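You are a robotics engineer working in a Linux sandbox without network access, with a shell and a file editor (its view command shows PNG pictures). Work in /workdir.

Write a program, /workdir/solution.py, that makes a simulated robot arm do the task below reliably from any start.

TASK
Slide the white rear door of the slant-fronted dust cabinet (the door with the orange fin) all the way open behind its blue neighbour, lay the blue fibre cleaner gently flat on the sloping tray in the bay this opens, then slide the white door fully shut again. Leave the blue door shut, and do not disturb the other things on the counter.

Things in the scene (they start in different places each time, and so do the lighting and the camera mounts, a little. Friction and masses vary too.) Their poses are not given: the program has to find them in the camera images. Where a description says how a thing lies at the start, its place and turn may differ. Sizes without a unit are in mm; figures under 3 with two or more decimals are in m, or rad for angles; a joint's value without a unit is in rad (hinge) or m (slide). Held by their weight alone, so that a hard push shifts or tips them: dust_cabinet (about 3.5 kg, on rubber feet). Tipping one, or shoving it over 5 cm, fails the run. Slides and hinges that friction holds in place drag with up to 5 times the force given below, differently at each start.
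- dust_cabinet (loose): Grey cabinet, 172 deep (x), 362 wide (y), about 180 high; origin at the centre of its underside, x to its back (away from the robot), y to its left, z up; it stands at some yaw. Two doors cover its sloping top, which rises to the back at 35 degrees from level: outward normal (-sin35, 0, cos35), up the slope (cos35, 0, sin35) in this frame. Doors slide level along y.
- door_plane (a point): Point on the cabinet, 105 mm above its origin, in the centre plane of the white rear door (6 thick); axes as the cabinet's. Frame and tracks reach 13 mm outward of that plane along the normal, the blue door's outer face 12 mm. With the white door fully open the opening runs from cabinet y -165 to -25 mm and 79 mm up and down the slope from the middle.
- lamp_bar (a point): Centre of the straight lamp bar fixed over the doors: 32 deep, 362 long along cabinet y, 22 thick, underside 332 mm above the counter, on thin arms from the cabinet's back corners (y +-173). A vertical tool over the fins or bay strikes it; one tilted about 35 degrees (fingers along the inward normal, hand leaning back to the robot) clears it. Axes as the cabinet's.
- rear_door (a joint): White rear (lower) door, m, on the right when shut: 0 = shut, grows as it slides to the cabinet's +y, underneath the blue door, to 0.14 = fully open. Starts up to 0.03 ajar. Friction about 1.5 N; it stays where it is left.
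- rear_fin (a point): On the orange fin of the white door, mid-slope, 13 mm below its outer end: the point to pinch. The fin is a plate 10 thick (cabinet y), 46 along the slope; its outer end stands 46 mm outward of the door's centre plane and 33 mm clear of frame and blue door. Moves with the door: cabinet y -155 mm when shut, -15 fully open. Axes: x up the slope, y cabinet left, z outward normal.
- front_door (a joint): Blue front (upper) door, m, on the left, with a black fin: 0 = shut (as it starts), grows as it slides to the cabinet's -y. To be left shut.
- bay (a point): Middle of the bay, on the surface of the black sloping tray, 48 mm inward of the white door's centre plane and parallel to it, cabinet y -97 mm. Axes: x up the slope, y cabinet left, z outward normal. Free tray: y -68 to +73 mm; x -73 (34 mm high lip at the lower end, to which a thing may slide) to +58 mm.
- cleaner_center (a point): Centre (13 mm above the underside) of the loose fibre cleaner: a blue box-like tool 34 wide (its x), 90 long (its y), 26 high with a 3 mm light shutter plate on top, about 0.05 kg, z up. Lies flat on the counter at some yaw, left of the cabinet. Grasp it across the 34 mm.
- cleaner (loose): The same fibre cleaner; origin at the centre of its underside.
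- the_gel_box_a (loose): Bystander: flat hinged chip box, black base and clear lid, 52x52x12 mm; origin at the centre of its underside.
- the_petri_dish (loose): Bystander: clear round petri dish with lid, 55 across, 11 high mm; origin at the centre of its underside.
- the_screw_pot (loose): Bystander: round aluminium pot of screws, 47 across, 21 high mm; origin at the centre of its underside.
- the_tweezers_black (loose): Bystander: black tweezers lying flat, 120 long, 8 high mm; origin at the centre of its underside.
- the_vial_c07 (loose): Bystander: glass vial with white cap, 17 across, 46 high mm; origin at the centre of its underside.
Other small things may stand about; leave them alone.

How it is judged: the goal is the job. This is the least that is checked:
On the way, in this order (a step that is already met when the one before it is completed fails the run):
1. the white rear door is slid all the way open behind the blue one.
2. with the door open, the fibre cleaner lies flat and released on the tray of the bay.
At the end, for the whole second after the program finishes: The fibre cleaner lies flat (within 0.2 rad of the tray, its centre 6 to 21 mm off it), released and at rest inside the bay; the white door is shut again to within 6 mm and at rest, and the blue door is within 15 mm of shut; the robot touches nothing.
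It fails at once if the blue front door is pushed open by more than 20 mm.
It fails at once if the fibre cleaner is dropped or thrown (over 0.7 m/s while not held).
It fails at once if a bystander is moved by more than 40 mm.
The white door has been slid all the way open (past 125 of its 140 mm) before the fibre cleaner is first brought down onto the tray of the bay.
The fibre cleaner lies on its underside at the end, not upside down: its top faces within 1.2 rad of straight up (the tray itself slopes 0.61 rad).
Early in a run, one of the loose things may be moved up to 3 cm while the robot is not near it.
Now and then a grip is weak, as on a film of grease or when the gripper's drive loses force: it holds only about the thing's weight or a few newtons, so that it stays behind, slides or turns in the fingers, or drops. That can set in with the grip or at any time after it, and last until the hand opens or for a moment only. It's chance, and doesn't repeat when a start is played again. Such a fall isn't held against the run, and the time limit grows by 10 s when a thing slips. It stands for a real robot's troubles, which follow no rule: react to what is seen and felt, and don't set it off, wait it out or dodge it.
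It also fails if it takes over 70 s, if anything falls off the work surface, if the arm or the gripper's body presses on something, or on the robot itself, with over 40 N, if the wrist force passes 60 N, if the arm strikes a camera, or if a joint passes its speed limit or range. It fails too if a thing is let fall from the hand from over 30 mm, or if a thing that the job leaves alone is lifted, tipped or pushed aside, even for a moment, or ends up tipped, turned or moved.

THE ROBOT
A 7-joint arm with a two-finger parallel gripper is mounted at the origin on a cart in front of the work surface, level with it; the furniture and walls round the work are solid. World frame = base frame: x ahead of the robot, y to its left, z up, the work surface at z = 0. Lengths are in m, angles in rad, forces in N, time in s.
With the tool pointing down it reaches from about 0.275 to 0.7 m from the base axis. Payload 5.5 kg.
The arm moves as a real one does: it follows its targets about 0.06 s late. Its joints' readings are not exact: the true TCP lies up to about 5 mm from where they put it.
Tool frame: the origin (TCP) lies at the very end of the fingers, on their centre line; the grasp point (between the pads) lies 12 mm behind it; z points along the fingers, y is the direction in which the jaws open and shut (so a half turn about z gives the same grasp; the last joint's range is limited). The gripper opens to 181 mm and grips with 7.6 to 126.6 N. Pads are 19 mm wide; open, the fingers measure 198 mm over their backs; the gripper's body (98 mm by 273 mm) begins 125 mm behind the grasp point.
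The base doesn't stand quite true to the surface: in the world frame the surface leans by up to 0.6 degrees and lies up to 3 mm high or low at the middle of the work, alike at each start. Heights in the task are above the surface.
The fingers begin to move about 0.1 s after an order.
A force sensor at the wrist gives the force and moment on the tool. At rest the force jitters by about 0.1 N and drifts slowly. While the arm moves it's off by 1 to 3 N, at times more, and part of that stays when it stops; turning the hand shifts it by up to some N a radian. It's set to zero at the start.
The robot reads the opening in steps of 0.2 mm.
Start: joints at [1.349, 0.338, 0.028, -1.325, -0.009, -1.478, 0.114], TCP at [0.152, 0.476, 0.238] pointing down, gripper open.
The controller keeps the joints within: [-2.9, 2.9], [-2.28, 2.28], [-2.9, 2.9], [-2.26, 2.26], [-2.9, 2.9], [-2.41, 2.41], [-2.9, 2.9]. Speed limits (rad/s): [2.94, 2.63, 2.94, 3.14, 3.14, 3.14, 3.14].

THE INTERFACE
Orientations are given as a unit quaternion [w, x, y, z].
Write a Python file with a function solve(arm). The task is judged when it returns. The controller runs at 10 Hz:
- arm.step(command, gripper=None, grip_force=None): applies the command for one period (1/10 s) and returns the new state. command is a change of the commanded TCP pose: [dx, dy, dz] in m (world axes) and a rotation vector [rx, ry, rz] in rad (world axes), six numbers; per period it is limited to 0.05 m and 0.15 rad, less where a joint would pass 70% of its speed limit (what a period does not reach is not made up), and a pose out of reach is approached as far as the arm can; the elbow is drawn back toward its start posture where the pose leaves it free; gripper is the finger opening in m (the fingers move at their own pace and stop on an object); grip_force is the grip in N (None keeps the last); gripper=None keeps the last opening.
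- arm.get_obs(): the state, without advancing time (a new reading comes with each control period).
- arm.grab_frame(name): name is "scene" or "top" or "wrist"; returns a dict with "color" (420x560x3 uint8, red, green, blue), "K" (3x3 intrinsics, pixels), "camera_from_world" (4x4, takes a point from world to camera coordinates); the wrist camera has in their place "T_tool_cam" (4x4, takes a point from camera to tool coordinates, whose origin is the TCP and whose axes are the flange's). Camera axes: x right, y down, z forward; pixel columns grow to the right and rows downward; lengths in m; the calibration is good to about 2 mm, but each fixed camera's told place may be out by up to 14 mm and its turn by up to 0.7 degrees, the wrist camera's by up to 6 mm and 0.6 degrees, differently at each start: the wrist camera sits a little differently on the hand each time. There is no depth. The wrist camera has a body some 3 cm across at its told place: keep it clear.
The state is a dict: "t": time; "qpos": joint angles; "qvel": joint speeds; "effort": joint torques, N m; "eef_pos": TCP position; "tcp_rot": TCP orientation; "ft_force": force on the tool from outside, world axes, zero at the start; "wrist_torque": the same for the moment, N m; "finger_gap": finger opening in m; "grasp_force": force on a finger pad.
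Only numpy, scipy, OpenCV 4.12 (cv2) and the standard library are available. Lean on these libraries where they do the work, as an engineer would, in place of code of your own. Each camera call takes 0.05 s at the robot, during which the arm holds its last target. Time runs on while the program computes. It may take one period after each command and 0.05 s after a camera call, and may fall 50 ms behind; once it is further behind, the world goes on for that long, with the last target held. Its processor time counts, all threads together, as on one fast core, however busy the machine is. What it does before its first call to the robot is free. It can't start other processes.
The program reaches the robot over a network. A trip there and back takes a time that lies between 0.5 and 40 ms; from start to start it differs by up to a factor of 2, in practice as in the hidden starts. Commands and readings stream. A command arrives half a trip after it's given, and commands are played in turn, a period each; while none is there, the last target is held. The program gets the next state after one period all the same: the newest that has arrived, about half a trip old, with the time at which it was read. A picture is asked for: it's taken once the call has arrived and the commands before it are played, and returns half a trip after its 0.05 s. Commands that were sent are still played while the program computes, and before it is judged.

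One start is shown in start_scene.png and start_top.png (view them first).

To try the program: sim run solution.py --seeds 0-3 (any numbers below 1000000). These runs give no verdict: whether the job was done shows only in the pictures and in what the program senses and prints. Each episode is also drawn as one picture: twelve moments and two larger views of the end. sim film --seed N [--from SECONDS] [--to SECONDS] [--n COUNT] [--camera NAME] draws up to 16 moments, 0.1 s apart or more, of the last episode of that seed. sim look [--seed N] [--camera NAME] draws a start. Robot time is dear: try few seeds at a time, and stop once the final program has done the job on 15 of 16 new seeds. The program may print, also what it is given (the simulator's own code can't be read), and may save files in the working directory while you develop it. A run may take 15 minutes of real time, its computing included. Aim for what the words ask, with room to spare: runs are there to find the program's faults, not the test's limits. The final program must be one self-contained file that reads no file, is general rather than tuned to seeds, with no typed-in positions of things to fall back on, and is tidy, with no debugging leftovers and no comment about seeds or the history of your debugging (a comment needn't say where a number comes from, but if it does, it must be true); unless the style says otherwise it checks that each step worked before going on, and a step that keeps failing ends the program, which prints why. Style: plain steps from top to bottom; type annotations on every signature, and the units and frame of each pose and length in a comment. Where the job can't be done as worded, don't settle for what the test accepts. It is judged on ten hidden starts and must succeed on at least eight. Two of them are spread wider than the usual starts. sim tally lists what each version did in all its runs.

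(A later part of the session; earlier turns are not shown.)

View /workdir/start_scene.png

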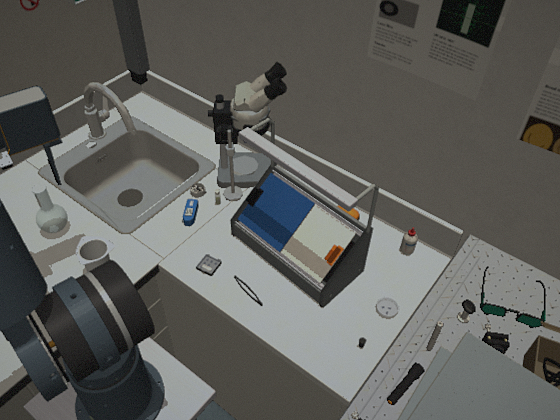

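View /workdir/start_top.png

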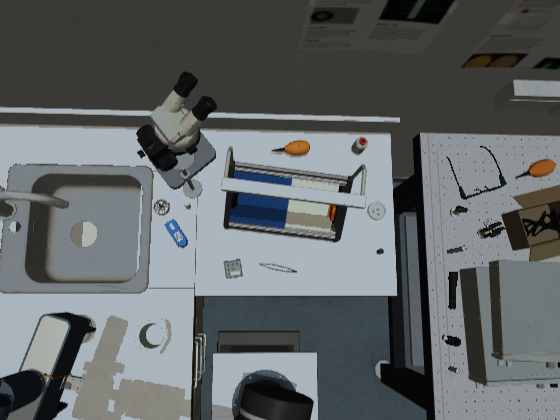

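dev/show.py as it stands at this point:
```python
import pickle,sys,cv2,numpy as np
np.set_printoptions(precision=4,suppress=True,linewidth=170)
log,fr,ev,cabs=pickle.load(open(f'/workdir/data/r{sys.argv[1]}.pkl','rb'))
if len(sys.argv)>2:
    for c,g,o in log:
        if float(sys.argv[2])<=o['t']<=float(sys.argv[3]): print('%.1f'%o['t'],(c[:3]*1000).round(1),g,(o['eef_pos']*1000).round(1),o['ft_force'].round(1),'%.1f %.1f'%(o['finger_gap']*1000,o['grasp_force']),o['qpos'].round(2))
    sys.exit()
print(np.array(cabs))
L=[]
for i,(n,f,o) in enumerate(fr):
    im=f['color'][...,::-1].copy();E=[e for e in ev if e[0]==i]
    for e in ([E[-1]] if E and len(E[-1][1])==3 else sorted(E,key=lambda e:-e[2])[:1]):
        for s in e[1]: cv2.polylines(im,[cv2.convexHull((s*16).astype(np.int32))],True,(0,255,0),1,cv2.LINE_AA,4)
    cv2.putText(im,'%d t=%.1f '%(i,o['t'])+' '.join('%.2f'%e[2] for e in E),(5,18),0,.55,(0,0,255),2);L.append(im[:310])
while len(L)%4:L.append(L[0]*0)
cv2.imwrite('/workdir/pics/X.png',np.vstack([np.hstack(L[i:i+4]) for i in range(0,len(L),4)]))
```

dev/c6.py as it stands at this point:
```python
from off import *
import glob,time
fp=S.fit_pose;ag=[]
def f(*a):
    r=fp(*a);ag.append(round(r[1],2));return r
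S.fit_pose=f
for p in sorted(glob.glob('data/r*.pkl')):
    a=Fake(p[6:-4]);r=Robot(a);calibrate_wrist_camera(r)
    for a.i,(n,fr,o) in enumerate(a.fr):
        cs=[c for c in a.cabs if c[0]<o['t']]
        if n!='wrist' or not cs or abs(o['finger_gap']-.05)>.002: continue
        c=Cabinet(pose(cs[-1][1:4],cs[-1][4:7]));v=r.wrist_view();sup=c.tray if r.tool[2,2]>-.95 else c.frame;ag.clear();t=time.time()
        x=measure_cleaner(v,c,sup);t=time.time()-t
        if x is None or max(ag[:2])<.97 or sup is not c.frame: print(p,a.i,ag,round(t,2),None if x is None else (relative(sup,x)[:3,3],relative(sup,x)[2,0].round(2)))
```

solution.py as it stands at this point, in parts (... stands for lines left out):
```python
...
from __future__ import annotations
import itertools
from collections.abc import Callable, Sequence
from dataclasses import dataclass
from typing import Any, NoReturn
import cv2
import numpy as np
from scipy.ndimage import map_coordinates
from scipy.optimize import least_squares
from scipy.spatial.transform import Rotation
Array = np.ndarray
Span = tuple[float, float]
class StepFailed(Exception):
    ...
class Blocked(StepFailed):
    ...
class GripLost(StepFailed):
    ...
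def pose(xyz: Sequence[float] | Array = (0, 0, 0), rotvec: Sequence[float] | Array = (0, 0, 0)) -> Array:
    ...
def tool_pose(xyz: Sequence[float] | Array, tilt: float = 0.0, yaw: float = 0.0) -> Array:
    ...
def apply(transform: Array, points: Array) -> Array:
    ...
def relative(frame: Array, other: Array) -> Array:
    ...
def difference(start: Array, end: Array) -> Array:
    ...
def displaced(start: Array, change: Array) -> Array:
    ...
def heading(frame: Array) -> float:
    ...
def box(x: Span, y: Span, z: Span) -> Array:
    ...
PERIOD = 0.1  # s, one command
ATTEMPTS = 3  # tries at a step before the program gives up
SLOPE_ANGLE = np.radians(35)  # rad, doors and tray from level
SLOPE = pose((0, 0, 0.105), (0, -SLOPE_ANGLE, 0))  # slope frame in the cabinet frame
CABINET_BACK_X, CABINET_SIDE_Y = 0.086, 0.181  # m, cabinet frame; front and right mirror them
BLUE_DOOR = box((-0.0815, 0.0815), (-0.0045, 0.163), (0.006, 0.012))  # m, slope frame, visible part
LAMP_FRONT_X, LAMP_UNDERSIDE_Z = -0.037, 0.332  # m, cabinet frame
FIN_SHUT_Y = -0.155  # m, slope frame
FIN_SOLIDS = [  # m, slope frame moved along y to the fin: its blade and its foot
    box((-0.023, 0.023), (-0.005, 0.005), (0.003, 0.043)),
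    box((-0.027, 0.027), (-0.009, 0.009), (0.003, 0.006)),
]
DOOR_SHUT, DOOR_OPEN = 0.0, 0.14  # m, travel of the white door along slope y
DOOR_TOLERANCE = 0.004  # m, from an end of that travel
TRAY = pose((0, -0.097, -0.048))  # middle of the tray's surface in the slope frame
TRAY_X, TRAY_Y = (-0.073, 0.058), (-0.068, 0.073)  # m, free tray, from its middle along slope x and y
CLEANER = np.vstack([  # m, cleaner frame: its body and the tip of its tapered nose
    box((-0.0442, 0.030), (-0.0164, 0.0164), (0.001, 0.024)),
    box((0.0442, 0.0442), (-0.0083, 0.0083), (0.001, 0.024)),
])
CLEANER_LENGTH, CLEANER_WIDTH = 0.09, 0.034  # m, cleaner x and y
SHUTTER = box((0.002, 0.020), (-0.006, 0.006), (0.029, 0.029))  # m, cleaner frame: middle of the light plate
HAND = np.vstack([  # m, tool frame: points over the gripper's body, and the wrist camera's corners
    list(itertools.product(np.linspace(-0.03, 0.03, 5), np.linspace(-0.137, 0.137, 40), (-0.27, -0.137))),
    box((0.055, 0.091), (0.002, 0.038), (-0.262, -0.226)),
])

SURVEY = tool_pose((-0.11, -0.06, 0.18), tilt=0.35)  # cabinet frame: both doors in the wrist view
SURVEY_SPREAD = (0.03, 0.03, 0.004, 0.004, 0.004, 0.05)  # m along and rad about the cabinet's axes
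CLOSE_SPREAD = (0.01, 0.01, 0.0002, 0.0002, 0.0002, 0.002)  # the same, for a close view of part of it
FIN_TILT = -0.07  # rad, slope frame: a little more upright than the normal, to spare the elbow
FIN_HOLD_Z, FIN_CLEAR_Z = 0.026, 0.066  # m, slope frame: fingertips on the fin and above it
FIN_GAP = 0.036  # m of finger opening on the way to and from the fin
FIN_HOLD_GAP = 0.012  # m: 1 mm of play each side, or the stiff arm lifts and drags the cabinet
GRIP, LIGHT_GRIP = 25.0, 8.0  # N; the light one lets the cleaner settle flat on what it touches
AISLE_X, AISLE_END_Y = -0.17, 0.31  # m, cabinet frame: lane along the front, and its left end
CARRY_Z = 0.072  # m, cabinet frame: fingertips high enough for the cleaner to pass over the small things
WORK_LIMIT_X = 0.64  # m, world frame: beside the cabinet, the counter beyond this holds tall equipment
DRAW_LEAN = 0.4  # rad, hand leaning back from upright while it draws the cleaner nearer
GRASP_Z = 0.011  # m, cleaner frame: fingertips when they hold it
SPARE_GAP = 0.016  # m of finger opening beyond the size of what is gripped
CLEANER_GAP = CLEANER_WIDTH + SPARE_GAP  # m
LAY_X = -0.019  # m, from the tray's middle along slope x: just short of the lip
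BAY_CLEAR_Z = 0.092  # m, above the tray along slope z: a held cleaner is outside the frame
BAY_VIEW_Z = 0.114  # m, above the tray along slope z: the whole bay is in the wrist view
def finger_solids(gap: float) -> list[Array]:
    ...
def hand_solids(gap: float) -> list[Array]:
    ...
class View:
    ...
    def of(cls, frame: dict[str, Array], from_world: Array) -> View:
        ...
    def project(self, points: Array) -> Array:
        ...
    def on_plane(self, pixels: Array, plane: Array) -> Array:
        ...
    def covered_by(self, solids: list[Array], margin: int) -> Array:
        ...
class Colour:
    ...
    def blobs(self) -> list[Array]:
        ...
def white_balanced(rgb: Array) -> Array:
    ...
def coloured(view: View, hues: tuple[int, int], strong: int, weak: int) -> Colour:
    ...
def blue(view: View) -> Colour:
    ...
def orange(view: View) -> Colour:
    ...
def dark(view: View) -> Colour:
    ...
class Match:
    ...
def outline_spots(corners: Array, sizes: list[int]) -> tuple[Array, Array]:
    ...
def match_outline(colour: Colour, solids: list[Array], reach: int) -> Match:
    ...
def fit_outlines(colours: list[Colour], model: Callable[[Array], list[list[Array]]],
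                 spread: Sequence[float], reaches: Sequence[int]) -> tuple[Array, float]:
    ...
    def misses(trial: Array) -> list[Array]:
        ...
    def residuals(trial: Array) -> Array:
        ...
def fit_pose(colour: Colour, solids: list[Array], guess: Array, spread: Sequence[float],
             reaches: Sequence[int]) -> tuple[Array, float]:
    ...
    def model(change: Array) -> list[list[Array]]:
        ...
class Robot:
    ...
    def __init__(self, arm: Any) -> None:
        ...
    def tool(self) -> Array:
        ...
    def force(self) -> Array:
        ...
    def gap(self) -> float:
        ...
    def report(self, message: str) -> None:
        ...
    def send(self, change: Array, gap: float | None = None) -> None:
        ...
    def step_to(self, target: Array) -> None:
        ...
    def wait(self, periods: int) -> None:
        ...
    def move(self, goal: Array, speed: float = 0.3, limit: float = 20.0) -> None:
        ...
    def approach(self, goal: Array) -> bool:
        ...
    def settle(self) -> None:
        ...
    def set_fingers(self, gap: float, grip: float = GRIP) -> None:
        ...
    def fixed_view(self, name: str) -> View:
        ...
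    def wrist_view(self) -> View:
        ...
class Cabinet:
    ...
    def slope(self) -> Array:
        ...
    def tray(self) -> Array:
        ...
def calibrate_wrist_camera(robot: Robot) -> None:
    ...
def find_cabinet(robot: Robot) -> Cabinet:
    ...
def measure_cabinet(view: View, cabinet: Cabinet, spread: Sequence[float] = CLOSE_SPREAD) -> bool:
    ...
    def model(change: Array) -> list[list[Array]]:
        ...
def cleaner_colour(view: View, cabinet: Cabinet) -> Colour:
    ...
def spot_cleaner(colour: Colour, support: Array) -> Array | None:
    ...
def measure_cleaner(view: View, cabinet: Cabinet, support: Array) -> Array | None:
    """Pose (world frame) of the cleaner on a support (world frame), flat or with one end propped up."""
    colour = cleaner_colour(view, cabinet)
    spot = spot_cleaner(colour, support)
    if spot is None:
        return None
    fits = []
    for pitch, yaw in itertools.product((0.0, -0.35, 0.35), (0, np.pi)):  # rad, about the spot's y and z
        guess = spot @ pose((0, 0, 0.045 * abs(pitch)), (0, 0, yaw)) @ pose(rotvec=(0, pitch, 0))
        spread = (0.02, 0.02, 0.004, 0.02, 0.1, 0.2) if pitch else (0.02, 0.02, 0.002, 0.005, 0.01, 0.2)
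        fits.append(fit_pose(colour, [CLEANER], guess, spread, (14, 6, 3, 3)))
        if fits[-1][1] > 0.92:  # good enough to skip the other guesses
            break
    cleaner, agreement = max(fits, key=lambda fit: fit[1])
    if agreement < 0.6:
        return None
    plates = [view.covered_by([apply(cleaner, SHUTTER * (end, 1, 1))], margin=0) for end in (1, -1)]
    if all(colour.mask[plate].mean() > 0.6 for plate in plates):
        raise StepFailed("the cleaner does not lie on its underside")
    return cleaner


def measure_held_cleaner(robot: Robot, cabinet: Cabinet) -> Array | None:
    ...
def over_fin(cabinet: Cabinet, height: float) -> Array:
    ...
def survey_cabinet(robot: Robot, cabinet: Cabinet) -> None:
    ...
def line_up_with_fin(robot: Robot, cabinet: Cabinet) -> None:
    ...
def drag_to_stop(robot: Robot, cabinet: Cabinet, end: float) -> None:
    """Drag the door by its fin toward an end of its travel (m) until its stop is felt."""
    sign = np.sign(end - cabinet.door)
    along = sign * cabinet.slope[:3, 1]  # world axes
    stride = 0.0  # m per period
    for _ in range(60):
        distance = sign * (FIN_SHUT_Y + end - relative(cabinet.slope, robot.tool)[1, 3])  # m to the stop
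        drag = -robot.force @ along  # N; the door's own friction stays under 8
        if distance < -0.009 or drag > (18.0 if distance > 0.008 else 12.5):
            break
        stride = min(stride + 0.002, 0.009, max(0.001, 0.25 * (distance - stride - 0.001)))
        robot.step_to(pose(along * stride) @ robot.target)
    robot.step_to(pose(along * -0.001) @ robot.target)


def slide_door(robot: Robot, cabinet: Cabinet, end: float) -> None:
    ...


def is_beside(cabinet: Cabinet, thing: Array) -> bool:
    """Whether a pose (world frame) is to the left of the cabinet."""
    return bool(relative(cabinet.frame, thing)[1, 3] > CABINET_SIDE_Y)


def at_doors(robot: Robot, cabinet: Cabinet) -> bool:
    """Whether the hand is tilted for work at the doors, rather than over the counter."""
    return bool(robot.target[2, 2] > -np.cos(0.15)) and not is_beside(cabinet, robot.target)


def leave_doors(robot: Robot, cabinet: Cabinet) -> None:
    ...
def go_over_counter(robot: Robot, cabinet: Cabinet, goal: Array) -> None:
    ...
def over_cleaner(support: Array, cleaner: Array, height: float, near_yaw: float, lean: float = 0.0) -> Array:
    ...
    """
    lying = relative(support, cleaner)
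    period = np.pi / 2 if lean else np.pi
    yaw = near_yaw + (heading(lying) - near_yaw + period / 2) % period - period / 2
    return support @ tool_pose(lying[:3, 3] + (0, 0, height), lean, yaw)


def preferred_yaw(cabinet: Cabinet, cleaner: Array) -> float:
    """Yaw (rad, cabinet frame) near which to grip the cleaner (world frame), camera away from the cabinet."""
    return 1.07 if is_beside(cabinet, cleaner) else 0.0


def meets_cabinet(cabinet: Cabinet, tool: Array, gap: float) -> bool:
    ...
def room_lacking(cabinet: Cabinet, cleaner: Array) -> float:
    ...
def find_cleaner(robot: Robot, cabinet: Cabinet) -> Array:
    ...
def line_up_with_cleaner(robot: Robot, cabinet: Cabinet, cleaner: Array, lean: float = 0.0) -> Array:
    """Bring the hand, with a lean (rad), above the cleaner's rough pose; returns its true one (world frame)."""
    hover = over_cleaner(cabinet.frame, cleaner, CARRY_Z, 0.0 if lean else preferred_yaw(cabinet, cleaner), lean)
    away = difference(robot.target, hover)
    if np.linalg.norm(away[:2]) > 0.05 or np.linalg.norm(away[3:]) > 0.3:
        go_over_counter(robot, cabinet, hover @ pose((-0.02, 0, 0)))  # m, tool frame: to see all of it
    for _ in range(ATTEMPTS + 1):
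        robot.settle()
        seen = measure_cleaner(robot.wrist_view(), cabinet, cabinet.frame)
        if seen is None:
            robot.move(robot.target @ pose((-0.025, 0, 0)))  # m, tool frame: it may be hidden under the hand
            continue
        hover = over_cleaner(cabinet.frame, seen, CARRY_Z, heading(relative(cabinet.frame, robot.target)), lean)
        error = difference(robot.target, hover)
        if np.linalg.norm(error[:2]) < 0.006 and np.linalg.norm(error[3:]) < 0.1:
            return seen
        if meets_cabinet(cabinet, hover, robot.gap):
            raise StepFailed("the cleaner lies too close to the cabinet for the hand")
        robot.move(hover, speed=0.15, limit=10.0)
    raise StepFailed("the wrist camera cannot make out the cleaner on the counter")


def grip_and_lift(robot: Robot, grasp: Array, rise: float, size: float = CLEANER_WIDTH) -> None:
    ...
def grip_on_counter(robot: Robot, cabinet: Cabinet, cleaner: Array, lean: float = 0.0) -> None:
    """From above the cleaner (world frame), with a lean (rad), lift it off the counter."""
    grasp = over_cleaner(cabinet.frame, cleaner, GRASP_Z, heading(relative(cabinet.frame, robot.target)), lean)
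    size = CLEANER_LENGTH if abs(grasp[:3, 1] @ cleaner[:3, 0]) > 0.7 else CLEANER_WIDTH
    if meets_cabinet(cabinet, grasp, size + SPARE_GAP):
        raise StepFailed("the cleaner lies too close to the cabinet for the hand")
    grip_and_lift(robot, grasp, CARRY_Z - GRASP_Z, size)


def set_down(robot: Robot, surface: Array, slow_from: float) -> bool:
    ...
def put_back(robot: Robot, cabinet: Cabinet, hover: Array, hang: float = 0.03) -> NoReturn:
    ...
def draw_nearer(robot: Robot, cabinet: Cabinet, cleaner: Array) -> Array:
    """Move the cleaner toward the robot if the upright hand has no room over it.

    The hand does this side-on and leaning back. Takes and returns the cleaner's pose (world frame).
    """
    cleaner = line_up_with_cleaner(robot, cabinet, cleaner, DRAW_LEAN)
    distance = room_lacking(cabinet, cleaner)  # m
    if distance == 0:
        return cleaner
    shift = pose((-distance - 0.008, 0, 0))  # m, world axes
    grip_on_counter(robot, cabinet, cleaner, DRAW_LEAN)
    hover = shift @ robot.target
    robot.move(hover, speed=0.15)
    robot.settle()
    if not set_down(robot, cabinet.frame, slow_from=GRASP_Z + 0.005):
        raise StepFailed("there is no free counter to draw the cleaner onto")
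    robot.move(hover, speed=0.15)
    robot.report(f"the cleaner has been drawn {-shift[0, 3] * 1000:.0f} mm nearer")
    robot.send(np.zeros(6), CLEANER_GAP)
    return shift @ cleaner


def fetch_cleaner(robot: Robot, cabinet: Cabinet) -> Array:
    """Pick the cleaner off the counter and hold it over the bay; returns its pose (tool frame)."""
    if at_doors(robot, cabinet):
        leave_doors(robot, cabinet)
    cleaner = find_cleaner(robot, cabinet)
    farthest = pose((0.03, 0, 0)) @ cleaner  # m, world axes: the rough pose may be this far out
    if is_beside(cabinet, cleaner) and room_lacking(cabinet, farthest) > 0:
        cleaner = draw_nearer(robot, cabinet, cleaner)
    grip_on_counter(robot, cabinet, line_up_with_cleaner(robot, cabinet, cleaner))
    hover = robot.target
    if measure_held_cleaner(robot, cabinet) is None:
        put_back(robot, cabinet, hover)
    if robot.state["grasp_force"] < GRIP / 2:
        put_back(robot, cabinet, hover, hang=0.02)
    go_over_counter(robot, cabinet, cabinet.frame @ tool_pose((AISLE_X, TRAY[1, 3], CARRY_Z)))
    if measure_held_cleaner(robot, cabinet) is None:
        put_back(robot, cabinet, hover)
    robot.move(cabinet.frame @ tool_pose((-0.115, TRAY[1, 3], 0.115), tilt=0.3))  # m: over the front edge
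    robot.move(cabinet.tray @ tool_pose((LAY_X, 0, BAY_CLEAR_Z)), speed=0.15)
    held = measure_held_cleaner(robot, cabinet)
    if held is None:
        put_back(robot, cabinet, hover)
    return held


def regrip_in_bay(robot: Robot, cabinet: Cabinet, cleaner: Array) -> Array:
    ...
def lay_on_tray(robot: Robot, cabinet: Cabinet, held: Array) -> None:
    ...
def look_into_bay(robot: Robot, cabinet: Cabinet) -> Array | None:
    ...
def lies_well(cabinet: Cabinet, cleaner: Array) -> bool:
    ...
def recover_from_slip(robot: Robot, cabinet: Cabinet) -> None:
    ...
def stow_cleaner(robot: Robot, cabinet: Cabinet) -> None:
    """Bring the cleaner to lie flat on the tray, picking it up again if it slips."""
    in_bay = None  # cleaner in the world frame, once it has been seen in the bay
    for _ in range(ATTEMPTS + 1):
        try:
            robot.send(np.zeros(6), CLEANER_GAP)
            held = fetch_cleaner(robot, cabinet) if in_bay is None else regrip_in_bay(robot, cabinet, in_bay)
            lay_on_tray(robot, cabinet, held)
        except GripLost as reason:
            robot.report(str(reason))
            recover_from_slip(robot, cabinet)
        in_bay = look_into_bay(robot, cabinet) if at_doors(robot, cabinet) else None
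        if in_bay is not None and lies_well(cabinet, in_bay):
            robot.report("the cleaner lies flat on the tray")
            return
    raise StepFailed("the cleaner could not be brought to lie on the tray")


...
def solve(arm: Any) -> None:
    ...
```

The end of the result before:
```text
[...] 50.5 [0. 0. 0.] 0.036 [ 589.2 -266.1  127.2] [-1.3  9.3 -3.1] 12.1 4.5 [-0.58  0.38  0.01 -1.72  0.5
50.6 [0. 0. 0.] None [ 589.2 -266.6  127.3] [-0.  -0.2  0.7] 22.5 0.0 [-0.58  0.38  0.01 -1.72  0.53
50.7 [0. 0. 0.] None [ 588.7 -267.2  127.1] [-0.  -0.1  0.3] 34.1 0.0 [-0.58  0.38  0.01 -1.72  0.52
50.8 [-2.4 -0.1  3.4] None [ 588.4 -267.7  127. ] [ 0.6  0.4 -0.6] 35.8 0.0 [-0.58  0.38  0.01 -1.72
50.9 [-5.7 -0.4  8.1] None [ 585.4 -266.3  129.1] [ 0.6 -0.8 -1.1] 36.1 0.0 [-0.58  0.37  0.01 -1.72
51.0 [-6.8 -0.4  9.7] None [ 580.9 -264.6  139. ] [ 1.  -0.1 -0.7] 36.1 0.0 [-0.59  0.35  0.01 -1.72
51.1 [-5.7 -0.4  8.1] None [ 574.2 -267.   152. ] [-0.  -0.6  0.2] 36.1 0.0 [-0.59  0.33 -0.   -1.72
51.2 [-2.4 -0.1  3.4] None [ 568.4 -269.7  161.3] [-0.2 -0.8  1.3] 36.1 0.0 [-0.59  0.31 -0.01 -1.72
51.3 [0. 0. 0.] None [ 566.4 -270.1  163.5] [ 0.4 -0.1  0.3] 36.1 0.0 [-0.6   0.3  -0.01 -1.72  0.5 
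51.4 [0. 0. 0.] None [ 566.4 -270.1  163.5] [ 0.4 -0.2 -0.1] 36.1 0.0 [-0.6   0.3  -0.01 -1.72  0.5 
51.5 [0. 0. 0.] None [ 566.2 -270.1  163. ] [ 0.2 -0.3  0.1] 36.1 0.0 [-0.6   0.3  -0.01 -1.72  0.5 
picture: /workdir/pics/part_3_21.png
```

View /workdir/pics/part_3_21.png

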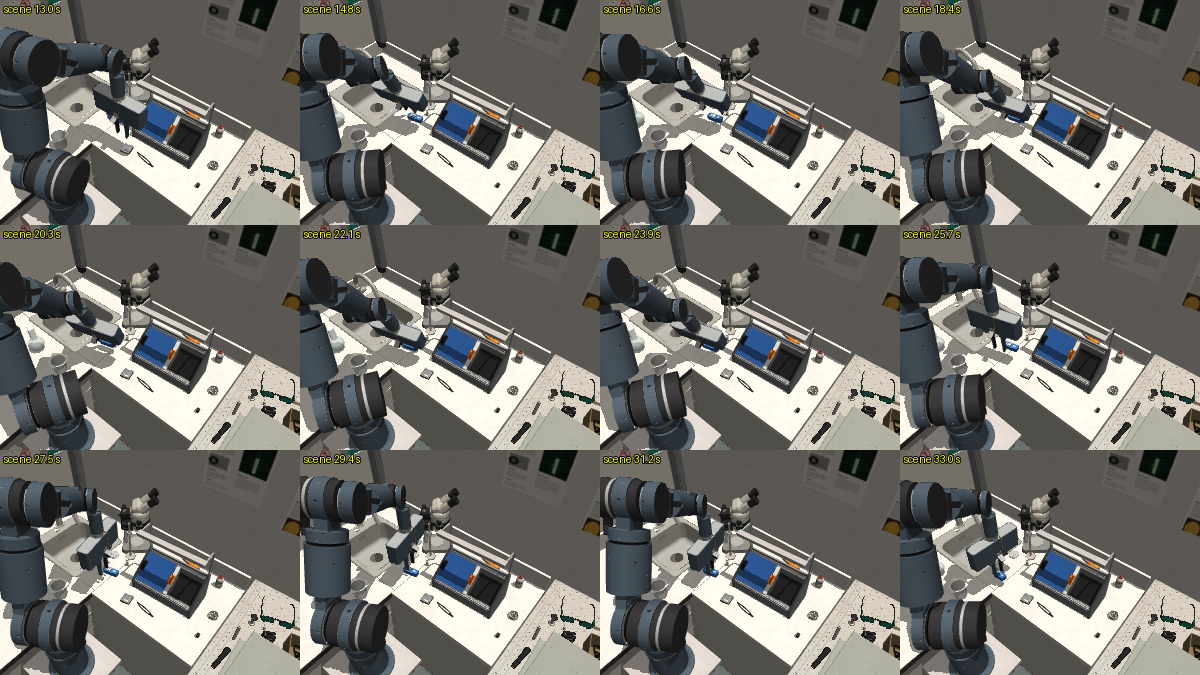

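```bash
cd /workdir; python3 - <<'E'
s=open('solution.py').read()
def rep(a,b,n=1):
    global s
    assert s.count(a)==n,(a,s.count(a))
    s=s.replace(a,b)
rep('''    stride = 0.0  # m per period
    for _ in range(60):''','''    stride, frictions = 0.0, [MOST_DOOR_FRICTION]  # m per period; N
    for _ in range(60):''')
rep('''        drag = -robot.force @ along  # N; the door's own friction stays under 8
        if distance < -0.009 or drag > (18.0 if distance > 0.008 else 11.0):
            break
''','''        drag = -robot.force @ along  # N
        if distance > 0.004 and stride > 0:
            frictions.append(drag)
        if distance < -0.005 or drag > (16.0 if distance > 0.004 else np.median(frictions[-9:]) + 2.5):
            break
''')
rep("DOOR_TOLERANCE =","MOST_DOOR_FRICTION = 7.5  # N\nDOOR_TOLERANCE =")
open('solution.py','w').write(s)
E
sim run dev/ih.py --seeds 22; sim run dev/wrap.py --seeds 21
```

```text
seed 22: stopped at 70.00 s: out of time (70.0 s)
  peaks (forces smoothed over 0.04 s; joint_speed as a share of its limit): {'wrist_N': 14.83, 'joint_speed': 0.6}
  printed:
    10.5 s: the white door is 140.5 mm open
    grasp [0.5168 0.2769 0.0095] 0.51
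    24.4 s: the cleaner has been drawn 28 mm nearer
    grasp [0.4908 0.2767 0.0103] 2.08
    50.6 s: the cleaner was badly held and has been set down again
    grasp [0.4922 0.2779 0.0111] 2.08
seed 22 drawn, picture: /workdir/pics/film_42_22.png
1 run
seed 21: ran (52.98 s)
  peaks (forces smoothed over 0.04 s; joint_speed as a share of its limit): {'wrist_N': 13.88, 'joint_speed': 0.6}
  printed:
    11.1 s: the white door is 139.6 mm open
    grasp [0.5291 0.2343 0.008 ] 0.24
    24.9 s: the cleaner has been drawn 38 mm nearer
    grasp [0.4923 0.233  0.0088] 1.82
    bay [-0.0269 -0.0005  0.0039] [-0.0021 -0.006 ]
    44.0 s: the cleaner lies flat on the tray
    51.5 s: the white door is -0.6 mm open
    51.5 s: done
    log 67495 q4min -2.063 q7 -1.27 0.60 cab [ 0.5719 -0.0994  0.0007  0.0006 -0.0027  0.0602  0.0026] shift [ 0.0195 -0.0096  0.0043]
    F>9: []
    agree [0.72, 0.92, 0.85, 0.92, 0.92, 0.97, 0.88, 1.0, 0.98, 1.0, 1.0, 0.97, 1.0, 1.0, 0.79, 1.0, 0.85, 1.0]
seed 21 drawn, picture: /workdir/pics/film_43_21.png
1 run
Traceback (most recent call last):
  File "<stdin>", line 9, in <module>
  File "<stdin>", line 4, in rep
AssertionError: ("        drag = -robot.force @ along  # N; the door's own friction stays under 8\n        if distance < -0.009 or drag > (18.0 if distance > 0.008 else 11.0):\n            break\n", 0)
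```

```bash
cd /workdir; python3 - <<'E'
s=open('solution.py').read()
def rep(a,b,n=1):
    global s
    assert s.count(a)==n,(a,s.count(a))
    s=s.replace(a,b)
rep('''    stride = 0.0  # m per period
    for _ in range(60):''','''    stride, frictions = 0.0, [MOST_DOOR_FRICTION]  # m per period; N
    for _ in range(60):''')
rep('''        drag = -robot.force @ along  # N; the door's own friction stays under 8
        if distance < -0.009 or drag > (18.0 if distance > 0.008 else 12.5):
            break
''','''        drag = -robot.force @ along  # N
        if distance > 0.004 and stride > 0:
            frictions.append(drag)
        if distance < -0.005 or drag > (16.0 if distance > 0.004 else np.median(frictions[-9:]) + 2.5):
            break
''')
rep("DOOR_TOLERANCE =","MOST_DOOR_FRICTION = 7.5  # N\nDOOR_TOLERANCE =")
rep('''    if is_beside(cabinet, cleaner) and room_lacking(cabinet, farthest) > 0:
''','''    already_there = np.linalg.norm(difference(robot.target, cleaner)[:2]) < 0.04 and not leaning(robot)
    if is_beside(cabinet, cleaner) and not already_there and room_lacking(cabinet, farthest) > 0:
''')
rep('''def at_doors(''','''def leaning(robot: Robot) -> bool:
    """Whether the hand is tilted from upright."""
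    return bool(robot.target[2, 2] > -np.cos(0.15))


def at_doors(''')
rep("return bool(robot.target[2, 2] > -np.cos(0.15)) and not is_beside","return leaning(robot) and not is_beside")
rep("slow_from=GRASP_Z + 0.005","slow_from=GRASP_Z + 0.002")
open('solution.py','w').write(s)
E
awk 'length>116{print FNR": "length}' solution.py; sim run dev/wrap.py --seeds 21; sim run dev/ih.py --seeds 23
```

```text
seed 21: ran (51.71 s, 0.33 s of it while the program computed)
  peaks (forces smoothed over 0.04 s; joint_speed as a share of its limit): {'wrist_N': 13.79, 'joint_speed': 0.6}
  printed:
    11.1 s: the white door is 139.8 mm open
    grasp [0.529  0.2343 0.008 ] 0.24
    24.4 s: the cleaner has been drawn 38 mm nearer
    grasp [0.4923 0.2325 0.0088] 1.82
    bay [-0.027  -0.0005  0.0038] [-0.0018 -0.0061]
    43.6 s: the cleaner lies flat on the tray
    50.3 s: the white door is -0.5 mm open
    50.3 s: done
    log 67495 q4min -2.063 q7 -1.27 0.60 cab [ 0.5719 -0.0994  0.0007  0.0006 -0.0027  0.0602  0.0026] shift [ 0.0185 -0.0012  0.0015]
    F>9: []
    agree [0.72, 0.92, 0.85, 0.92, 0.92, 1.0, 0.86, 0.92, 1.0, 1.0, 1.0, 0.97, 1.0, 1.0, 0.79, 1.0, 0.86, 1.0]
seed 21 drawn, picture: /workdir/pics/film_44_21.png
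1 run
seed 23: ran (20.27 s)
  peaks (forces smoothed over 0.04 s; joint_speed as a share of its limit): {'wrist_N': 7.4, 'joint_speed': 0.63}
  printed:
    12.1 s: the white door is 140.1 mm open
    18.8 s: stopped: the wrist camera cannot make out the cleaner on the counter
    log 7171 q4min -1.998 q7 -0.60 1.73 cab [ 0.6123 -0.0628  0.0007  0.0044 -0.0007 -0.1199  0.0142] shift [-0.0144 -0.0092  0.002 ]
    F>9: []
    agree [0.72, 0.92, 0.85, 0.92, 1.0, 0.92, 1.0, 0.88, 1.0, 1.0, 1.0, 0.96]
seed 23 drawn, picture: /workdir/pics/film_45_23.png
1 run
```

```bash
cd /workdir; python3 dev/show.py 7171; python3 dev/show.py 7171 14.5 19 | cut -c1-130 | awk 'NR%2'
```

View /workdir/pics/X.png

```text
[[ 3.25    0.6123 -0.0628  0.0007  0.0044 -0.0007 -0.1199  0.0142]
 [ 4.6167  0.5963 -0.0726  0.0006  0.0044 -0.0007 -0.118   0.0143]
 [ 5.5833  0.5975 -0.0719 -0.0011  0.0059  0.0013 -0.1197  0.014 ]
 [ 6.95    0.5977 -0.0707 -0.0011  0.0059  0.0013 -0.1186  0.0134]
 [12.1167  0.5979 -0.072  -0.0008  0.0059  0.0013 -0.1179  0.1401]]
14.6 [ 1.4 11.6 -1.7] None [464.8 246.1  77.5] [-0.5  1.3 -0.1] 49.9 0.0 [ 0.61  0.51 -0.04 -1.54  0.03 -1.08  0.68]
14.8 [0. 0. 0.] None [465.6 257.1  74.1] [-0.2 -0.5 -0.4] 49.9 0.0 [ 0.62  0.53 -0.03 -1.52  0.02 -1.08  0.71]
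15.0 [0. 0. 0.] None [466.  257.8  74.9] [-0.4 -1.4 -0.3] 49.9 0.0 [ 0.64  0.54 -0.05 -1.51  0.04 -1.09  0.86]
15.2 [0. 0. 0.] None [466.5 256.4  74.7] [-1.2 -0.6 -0.2] 49.9 0.0 [ 0.67  0.55 -0.1  -1.5   0.06 -1.09  1.07]
15.4 [-3.5 -4.  -0.8] None [466.5 257.3  74. ] [-0.   0.3  0.6] 49.9 0.0 [ 0.69  0.56 -0.12 -1.5   0.07 -1.08  1.17]
15.6 [ -9.8 -11.3  -2.4] None [454.5 240.8  68.4] [-0.2 -0.7  0.4] 49.9 0.0 [ 0.9   0.52 -0.23 -1.67 -0.07 -0.93  1.37]
15.8 [-3.5 -4.  -0.8] None [432.6 225.4  69. ] [-3.8 -0.3  0.1] 49.9 0.0 [ 1.22  0.52 -0.39 -1.85 -0.25 -0.78  1.67]
16.0 [0. 0. 0.] None [431.6 221.2  66.6] [-0.9  0.1 -0.4] 49.9 0.0 [ 1.26  0.54 -0.41 -1.87 -0.28 -0.77  1.72]
16.2 [ 2.3 -1.   0.7] None [434.2 216.4  65.7] [-0.9 -0.2 -0.3] 49.9 0.0 [ 1.24  0.53 -0.4  -1.87 -0.29 -0.76  1.73]
16.4 [ 5.  -2.3  1.6] None [440.5 211.9  67.8] [-0.8 -0.4 -0. ] 49.9 0.0 [ 1.22  0.53 -0.39 -1.88 -0.29 -0.76  1.7 ]
16.6 [0. 0. 0.] None [445.6 207.1  69.2] [-0.3 -0.5 -0.1] 49.9 0.0 [ 1.2   0.52 -0.39 -1.88 -0.3  -0.76  1.69]
16.8 [0. 0. 0.] None [445.6 209.5  69.4] [-0.3 -0.1  0.1] 49.9 0.0 [ 1.2   0.52 -0.38 -1.88 -0.31 -0.76  1.69]
17.1 [0.9 1.9 0.4] None [448.3 213.8  70.7] [-0.7 -0.7  0.3] 49.9 0.0 [ 1.19  0.52 -0.38 -1.87 -0.31 -0.76  1.69]
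17.3 [0.4 0.9 0.2] None [450.  217.9  72.4] [-0.5 -0.  -0. ] 49.9 0.0 [ 1.19  0.52 -0.37 -1.86 -0.31 -0.77  1.7 ]
17.5 [0. 0. 0.] None [450.3 217.8  72.4] [-0.5 -0.5  0.1] 49.9 0.0 [ 1.18  0.52 -0.36 -1.86 -0.32 -0.77  1.7 ]
17.8 [ 0.7  1.  -0.1] None [450.4 217.8  72. ] [-0.5 -0.3  0.3] 49.9 0.0 [ 1.18  0.52 -0.36 -1.86 -0.32 -0.78  1.7 ]
18.0 [ 1.6  2.2 -0.1] None [451.5 219.7  71.8] [-0.7 -0.4 -0. ] 49.9 0.0 [ 1.17  0.52 -0.35 -1.85 -0.32 -0.78  1.71]
18.2 [0. 0. 0.] None [454.  222.8  70.9] [-0.6 -0.6 -0.3] 49.9 0.0 [ 1.16  0.53 -0.34 -1.84 -0.32 -0.79  1.71]
18.4 [0. 0. 0.] None [454.5 223.   70.8] [-0.6 -0.7 -0.1] 49.9 0.0 [ 1.16  0.53 -0.34 -1.84 -0.33 -0.79  1.71]
18.6 [-2.6 -3.7  0. ] None [453.7 221.2  71. ] [0.8 0.2 0.2] 49.9 0.0 [ 1.16  0.52 -0.33 -1.84 -0.33 -0.79  1.72]
18.8 [-1.2 -1.7  0. ] None [446.3 213.5  70.4] [-1.  -1.1  0.2] 49.9 0.0 [ 1.17  0.5  -0.34 -1.87 -0.33 -0.78  1.72]
```

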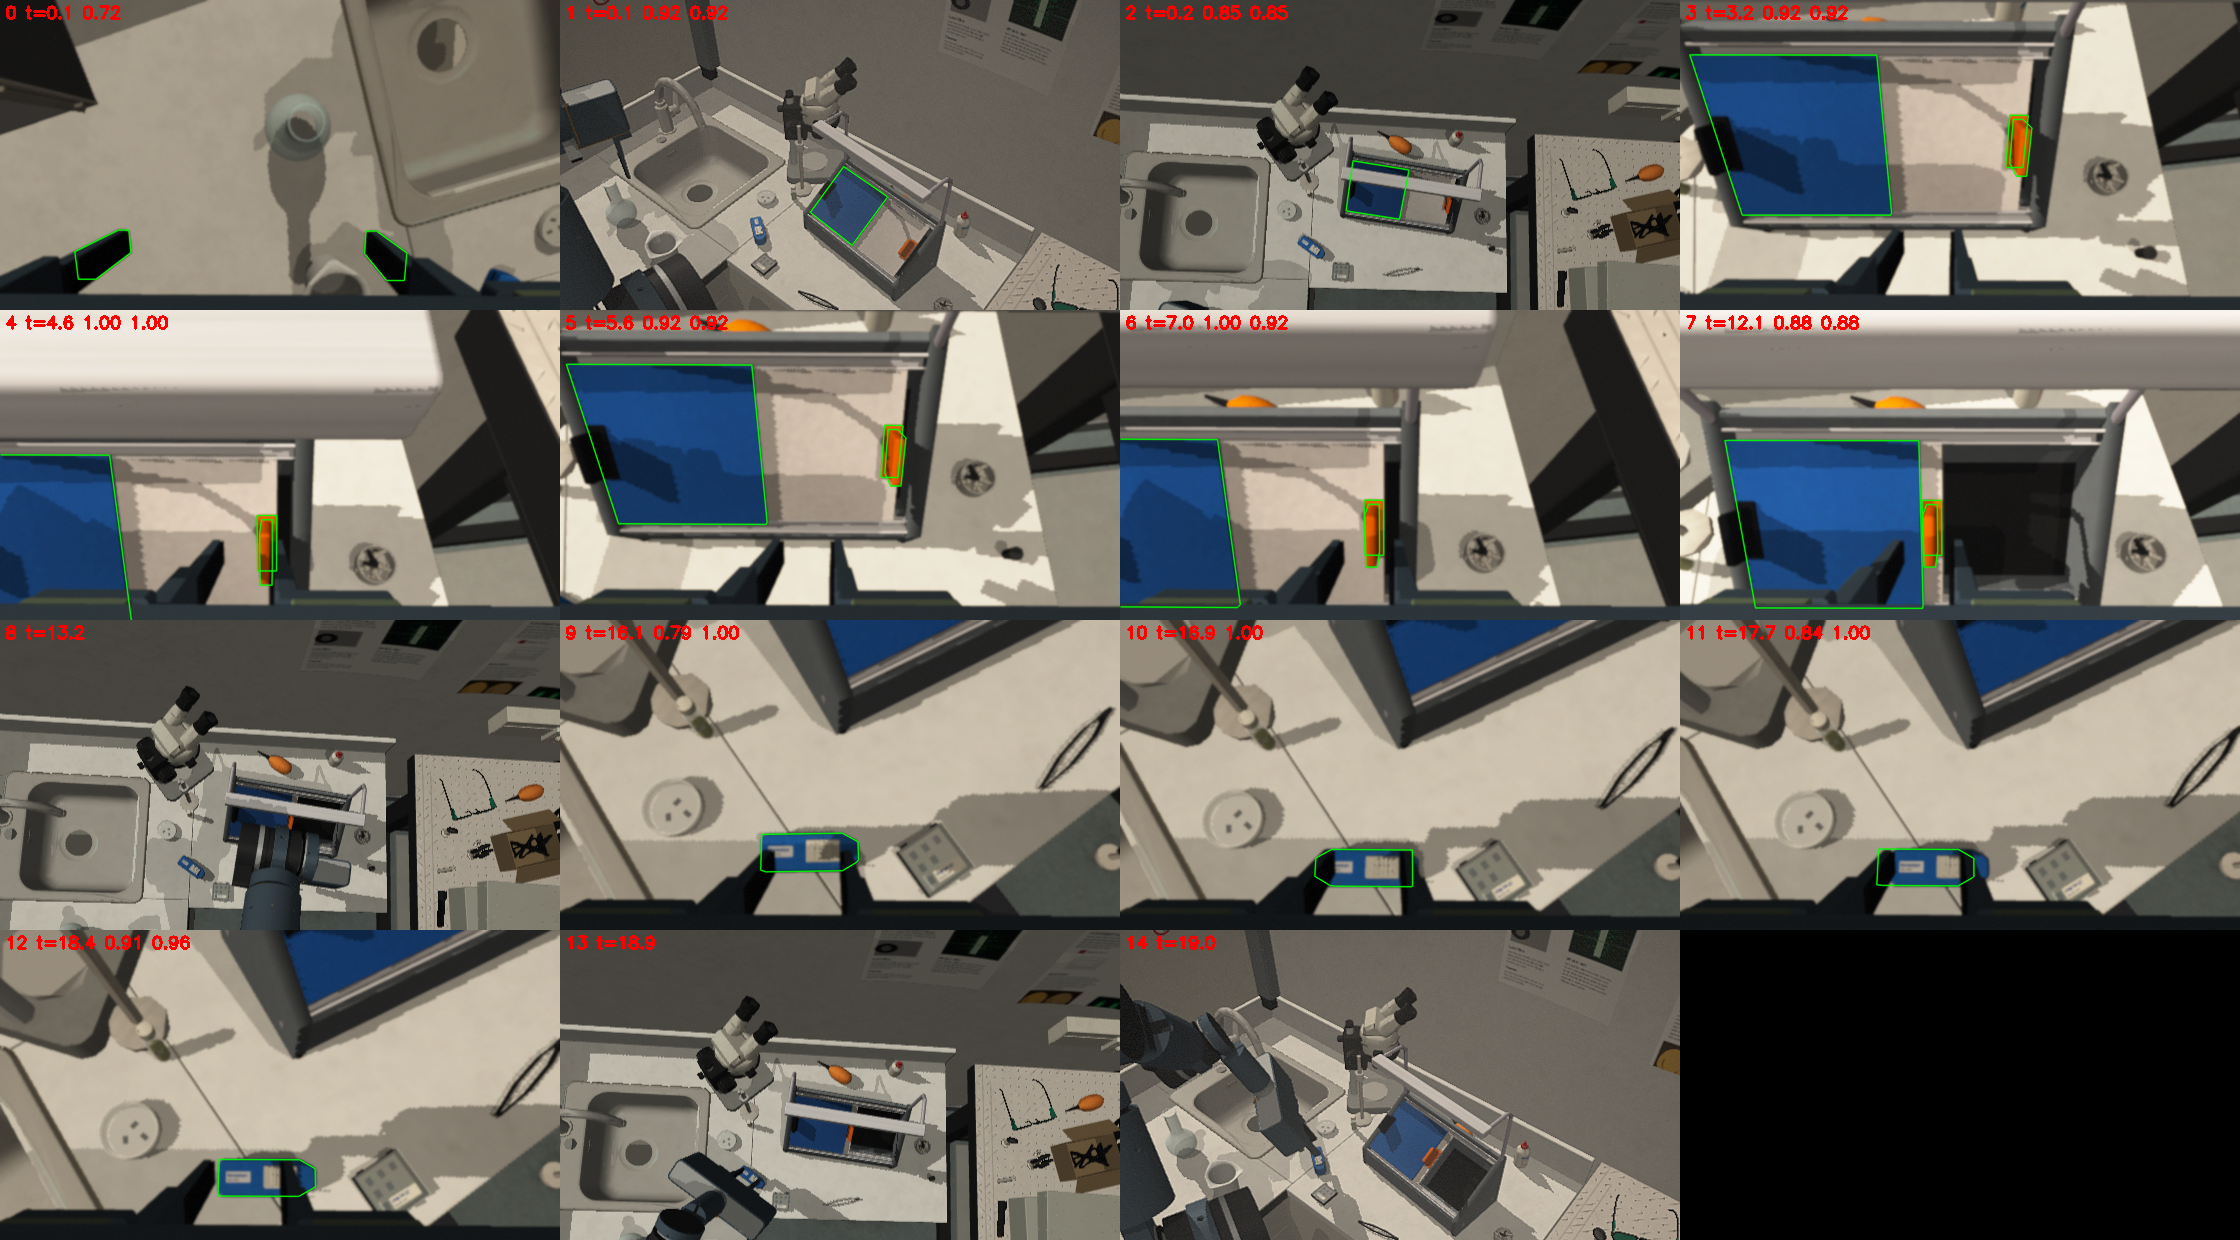

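```bash
cd /workdir; python3 - <<'E'
s=open('solution.py').read()
def rep(a,b,n=1):
    global s
    assert s.count(a)==n,(a,s.count(a))
    s=s.replace(a,b)
rep('''def preferred_yaw(''','''def grip_size(tool: Array, cleaner: Array) -> float:
    """Size (m) of the cleaner along the jaws; both poses are in the world frame."""
    return CLEANER_LENGTH if abs(tool[:3, 1] @ cleaner[:3, 0]) > 0.7 else CLEANER_WIDTH


def preferred_yaw(''')
rep("    size = CLEANER_LENGTH if abs(grasp[:3, 1] @ cleaner[:3, 0]) > 0.7 else CLEANER_WIDTH\n","    size = grip_size(grasp, cleaner)  # m\n")
rep('''    away = difference(robot.target, hover)
''','''    robot.send(np.zeros(6), grip_size(hover, cleaner) + SPARE_GAP)
    away = difference(robot.target, hover)
''')
rep('''mm nearer")
    robot.send(np.zeros(6), CLEANER_GAP)
''','''mm nearer")
''')
rep('''            robot.send(np.zeros(6), CLEANER_GAP)
            held =''','''            held =''')
rep("FIN_CLEAR_Z = 0.026, 0.066","FIN_CLEAR_Z = 0.026, 0.072")
open('solution.py','w').write(s)
E
sim run dev/ih.py --seeds 23; sim run dev/wrap.py --seeds 24-27
```

```text
seed 23: ran (63.76 s)
  peaks (forces smoothed over 0.04 s; joint_speed as a share of its limit): {'wrist_N': 16.35, 'joint_speed': 0.62}
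  printed:
    12.2 s: the white door is 140.0 mm open
    grasp [0.446  0.2114 0.0102] 0.96
    40.2 s: the cleaner was badly held and has been set down again
    grasp [0.4471 0.2136 0.01  ] 0.96
    bay [-0.0275  0.0004  0.0046] [-0.0014  0.0056]
    55.5 s: the cleaner lies flat on the tray
    62.3 s: the white door is -0.9 mm open
    62.3 s: done
    log 7171 q4min -2.094 q7 -0.75 1.73 cab [ 0.6123 -0.0628  0.0007  0.0044 -0.0007 -0.1199  0.0142] shift [-0.0158 -0.0091  0.0023]
    F>9: []
    agree [0.72, 0.92, 0.85, 0.92, 1.0, 0.92, 1.0, 0.89, 1.0, 1.0, 0.99, 0.99, 0.9, 0.95, 0.99, 0.93, 0.92, 0.9, 0.74, 0.99, 0.89, 1.0]
seed 23 drawn, picture: /workdir/pics/film_46_23.png
1 run
seed 24: ran (41.35 s)
  peaks (forces smoothed over 0.04 s; joint_speed as a share of its limit): {'wrist_N': 15.99, 'joint_speed': 0.43}
  printed:
    10.4 s: the white door is 140.4 mm open
    grasp [0.4454 0.2396 0.0101] 1.81
    bay [-0.0272  0.0005  0.0016] [-0.0004 -0.0026]
    31.9 s: the cleaner lies flat on the tray
    39.9 s: the white door is -1.0 mm open
    39.9 s: done
    log 11994 q4min -2.022 q7 -1.22 0.63 cab [ 0.591  -0.0813  0.0018  0.0056 -0.0028 -0.0014  0.0036] shift [-0.0025 -0.0003  0.002 ]
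    F>9: []
    agree [0.71, 0.93, 0.84, 0.92, 1.0, 0.88, 1.0, 1.0, 1.0, 1.0, 1.0, 0.78, 1.0, 0.88, 1.0]
seed 25: ran (40.82 s)
  peaks (forces smoothed over 0.04 s; joint_speed as a share of its limit): {'wrist_N': 15.58, 'joint_speed': 0.53}
  printed:
    13.6 s: the white door is 140.3 mm open
    grasp [0.4812 0.2938 0.0097] -0.2
    bay [-0.0274  0.0002  0.0039] [-0.0008  0.0039]
    32.1 s: the cleaner lies flat on the tray
    39.4 s: the white door is -1.1 mm open
    39.4 s: done
    log 8645 q4min -2.138 q7 -1.29 0.94 cab [ 0.573  -0.063   0.0014  0.0048 -0.0017  0.0212  0.0096] shift [-0.0161  0.0205  0.0025]
    F>9: []
    agree [0.72, 0.92, 0.88, 0.91, 1.0, 0.92, 1.0, 0.88, 1.0, 0.99, 0.9, 0.9, 0.9, 0.79, 0.99, 0.87, 1.0]
seed 26: ran (38.6 s)
  peaks (forces smoothed over 0.04 s; joint_speed as a share of its limit): {'wrist_N': 16.48, 'joint_speed': 0.41}
  printed:
    10.9 s: the white door is 140.3 mm open
    grasp [0.4121 0.2298 0.0087] -0.17
    bay [-0.027 -0.002  0.004] [-0.0001 -0.0042]
    30.5 s: the cleaner lies flat on the tray
    37.2 s: the white door is -1.6 mm open
    37.2 s: done
    log 94635 q4min -1.960 q7 -1.23 0.84 cab [ 0.6004 -0.0954  0.0013  0.0069 -0.0027  0.0588  0.0049] shift [-0.0021  0.0014  0.0033]
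    F>9: []
    agree [0.72, 0.94, 0.87, 0.92, 0.92, 1.0, 0.89, 1.0, 1.0, 0.97, 1.0, 1.0, 0.79, 1.0, 0.87, 1.0]
seed 27: ran (38.34 s, 0.05 s of it while the program computed)
  peaks (forces smoothed over 0.04 s; joint_speed as a share of its limit): {'wrist_N': 17.04, 'joint_speed': 0.57}
  printed:
    9.8 s: the white door is 140.3 mm open
    grasp [0.4627 0.2742 0.0182] 0.74
    bay [-0.0273  0.      0.0035] [-0.0006  0.0049]
    29.6 s: the cleaner lies flat on the tray
    36.9 s: the white door is -0.0 mm open
    36.9 s: done
    log 82263 q4min -2.104 q7 -1.16 0.66 cab [ 0.5717 -0.035   0.0012 -0.0007 -0.0012  0.0401  0.0163] shift [-0.0026 -0.0011  0.0028]
    F>9: []
    agree [0.73, 0.91, 0.87, 0.92, 1.0, 0.88, 0.99, 1.0, 1.0, 0.93, 0.92, 0.95, 0.95, 0.79, 0.99, 0.88, 1.0]
seed 24 drawn, picture: /workdir/pics/film_50_24.png
seed 25 drawn, picture: /workdir/pics/film_50_25.png
seed 26 drawn, picture: /workdir/pics/film_50_26.png
seed 27 drawn, picture: /workdir/pics/film_50_27.png
4 run
```

```bash
cd /workdir; python3 - <<'E'
s=open('solution.py').read()
a='''        fits.append(fit_pose(colour, [CLEANER], guess, spread, (14, 6, 3, 3)))
        if fits[-1][1] > 0.92:  # good enough to skip the other guesses
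            break
'''
b='''        cleaner, agreement = fit_pose(colour, [CLEANER], guess, spread, (14, 6, 3, 3))
        fits.append((cleaner, agreement - 0.1 if pitch else agreement))  # flat wins a close call
        if agreement > 0.92:  # good enough to skip the other guesses
            break
'''
assert a in s
open('dev/new.py','w').write(s.replace(a,b))
E
sed -i 's/abs(o\[.finger_gap.\]-.05)>.002/o["finger_gap"]<.045 or o["finger_gap"]>.15/; s/r.tool\[2,2\]>-.95/r.tool[2,2]>-.87/; s/or sup is not c.frame: print/or abs(relative(sup,x)[2,3])>.0045: print/' dev/c6.py; python3 dev/c6.py; cp dev/new.py solution.py; echo; python3 dev/c6.py
```

```text
data/r25704.pkl 13 [0.72, 0.52, 1.0] 0.06 (array([-0.0633,  0.0053,  0.0273]), np.float64(0.47))
data/r25704.pkl 14 [0.68, 0.59, 0.98] 0.06 (array([-0.0392, -0.0009,  0.0205]), np.float64(0.38))
data/r28007.pkl 11 [] 0.0 None
data/r28007.pkl 13 [0.64, 0.71, 0.58, 0.7, 0.46, 0.65] 0.12 (array([-0.1927, -0.0589,  0.0004]), np.float64(-0.0))
data/r28007.pkl 14 [0.66, 0.72, 0.58, 0.71, 0.65, 0.69] 0.13 (array([-0.193 , -0.0592,  0.0006]), np.float64(-0.0))

data/r25704.pkl 13 [0.72, 0.52, 1.0] 0.04 (array([-0.0633,  0.0053,  0.0273]), np.float64(0.47))
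data/r25704.pkl 14 [0.68, 0.59, 0.98] 0.05 (array([-0.0392, -0.0009,  0.0205]), np.float64(0.38))
data/r28007.pkl 11 [] 0.0 None
data/r28007.pkl 13 [0.64, 0.71, 0.58, 0.7, 0.46, 0.65] 0.08 (array([-0.1927, -0.0589,  0.0004]), np.float64(-0.0))
data/r28007.pkl 14 [0.66, 0.72, 0.58, 0.71, 0.65, 0.69] 0.08 (array([-0.193 , -0.0592,  0.0006]), np.float64(-0.0))
data/r28007.pkl 15 [0.35, 0.57, 0.58, 0.5, 0.55, 0.66] 0.08 None
data/r40974.pkl 7 [0.65, 0.91, 0.7, 0.91, 0.62, 0.9] 0.15 (array([-0.1879,  0.3405, -0.002 ]), np.float64(-0.0))
data/r42891.pkl 6 [0.68, 0.99] 0.04 (array([-0.094 ,  0.3009, -0.0048]), np.float64(-0.0))
data/r61458.pkl 8 [0.72, 1.0] 0.04 (array([-0.1073,  0.3059, -0.0046]), np.float64(-0.0))
data/r61458.pkl 11 [0.74, 0.93] 0.04 (array([-0.1587,  0.0241, -0.004 ]), np.float64(0.0))
data/r63346.pkl 12 [0.73, 0.96] 0.04 (array([-0.1879,  0.262 ,  0.0008]), np.float64(0.0))
data/r63346.pkl 13 [0.72, 0.96] 0.05 (array([-0.1884,  0.2629, -0.0025]), np.float64(-0.0))
data/r67495.pkl 8 [0.9, 0.65, 0.92, 0.57, 0.7, 0.6] 0.13 (array([-0.0433,  0.3371, -0.0011]), np.float64(0.0))
data/r67982.pkl 8 [0.93] 0.02 (array([-0.1168,  0.3079, -0.0026]), np.float64(-0.0))
data/r7171.pkl 22 [0.76, 0.99] 0.04 (array([-0.0275,  0.0004,  0.0046]), np.float64(-0.0))
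data/r82263.pkl 10 [0.67, 0.92, 0.72, 0.93] 0.1 (array([-0.0954,  0.3138, -0.002 ]), np.float64(0.0))
data/r94635.pkl 9 [0.73, 1.0] 0.03 (array([-0.1657,  0.3363, -0.0055]), np.float64(0.0))
Traceback (most recent call last):
  File "/workdir/dev/c6.py", line 13, in <module>
    x=measure_cleaner(v,c,sup);t=time.time()-t
  File "/workdir/solution.py", line 558, in measure_cleaner
    raise StepFailed("the cleaner does not lie on its underside")
solution.StepFailed: the cleaner does not lie on its underside
```

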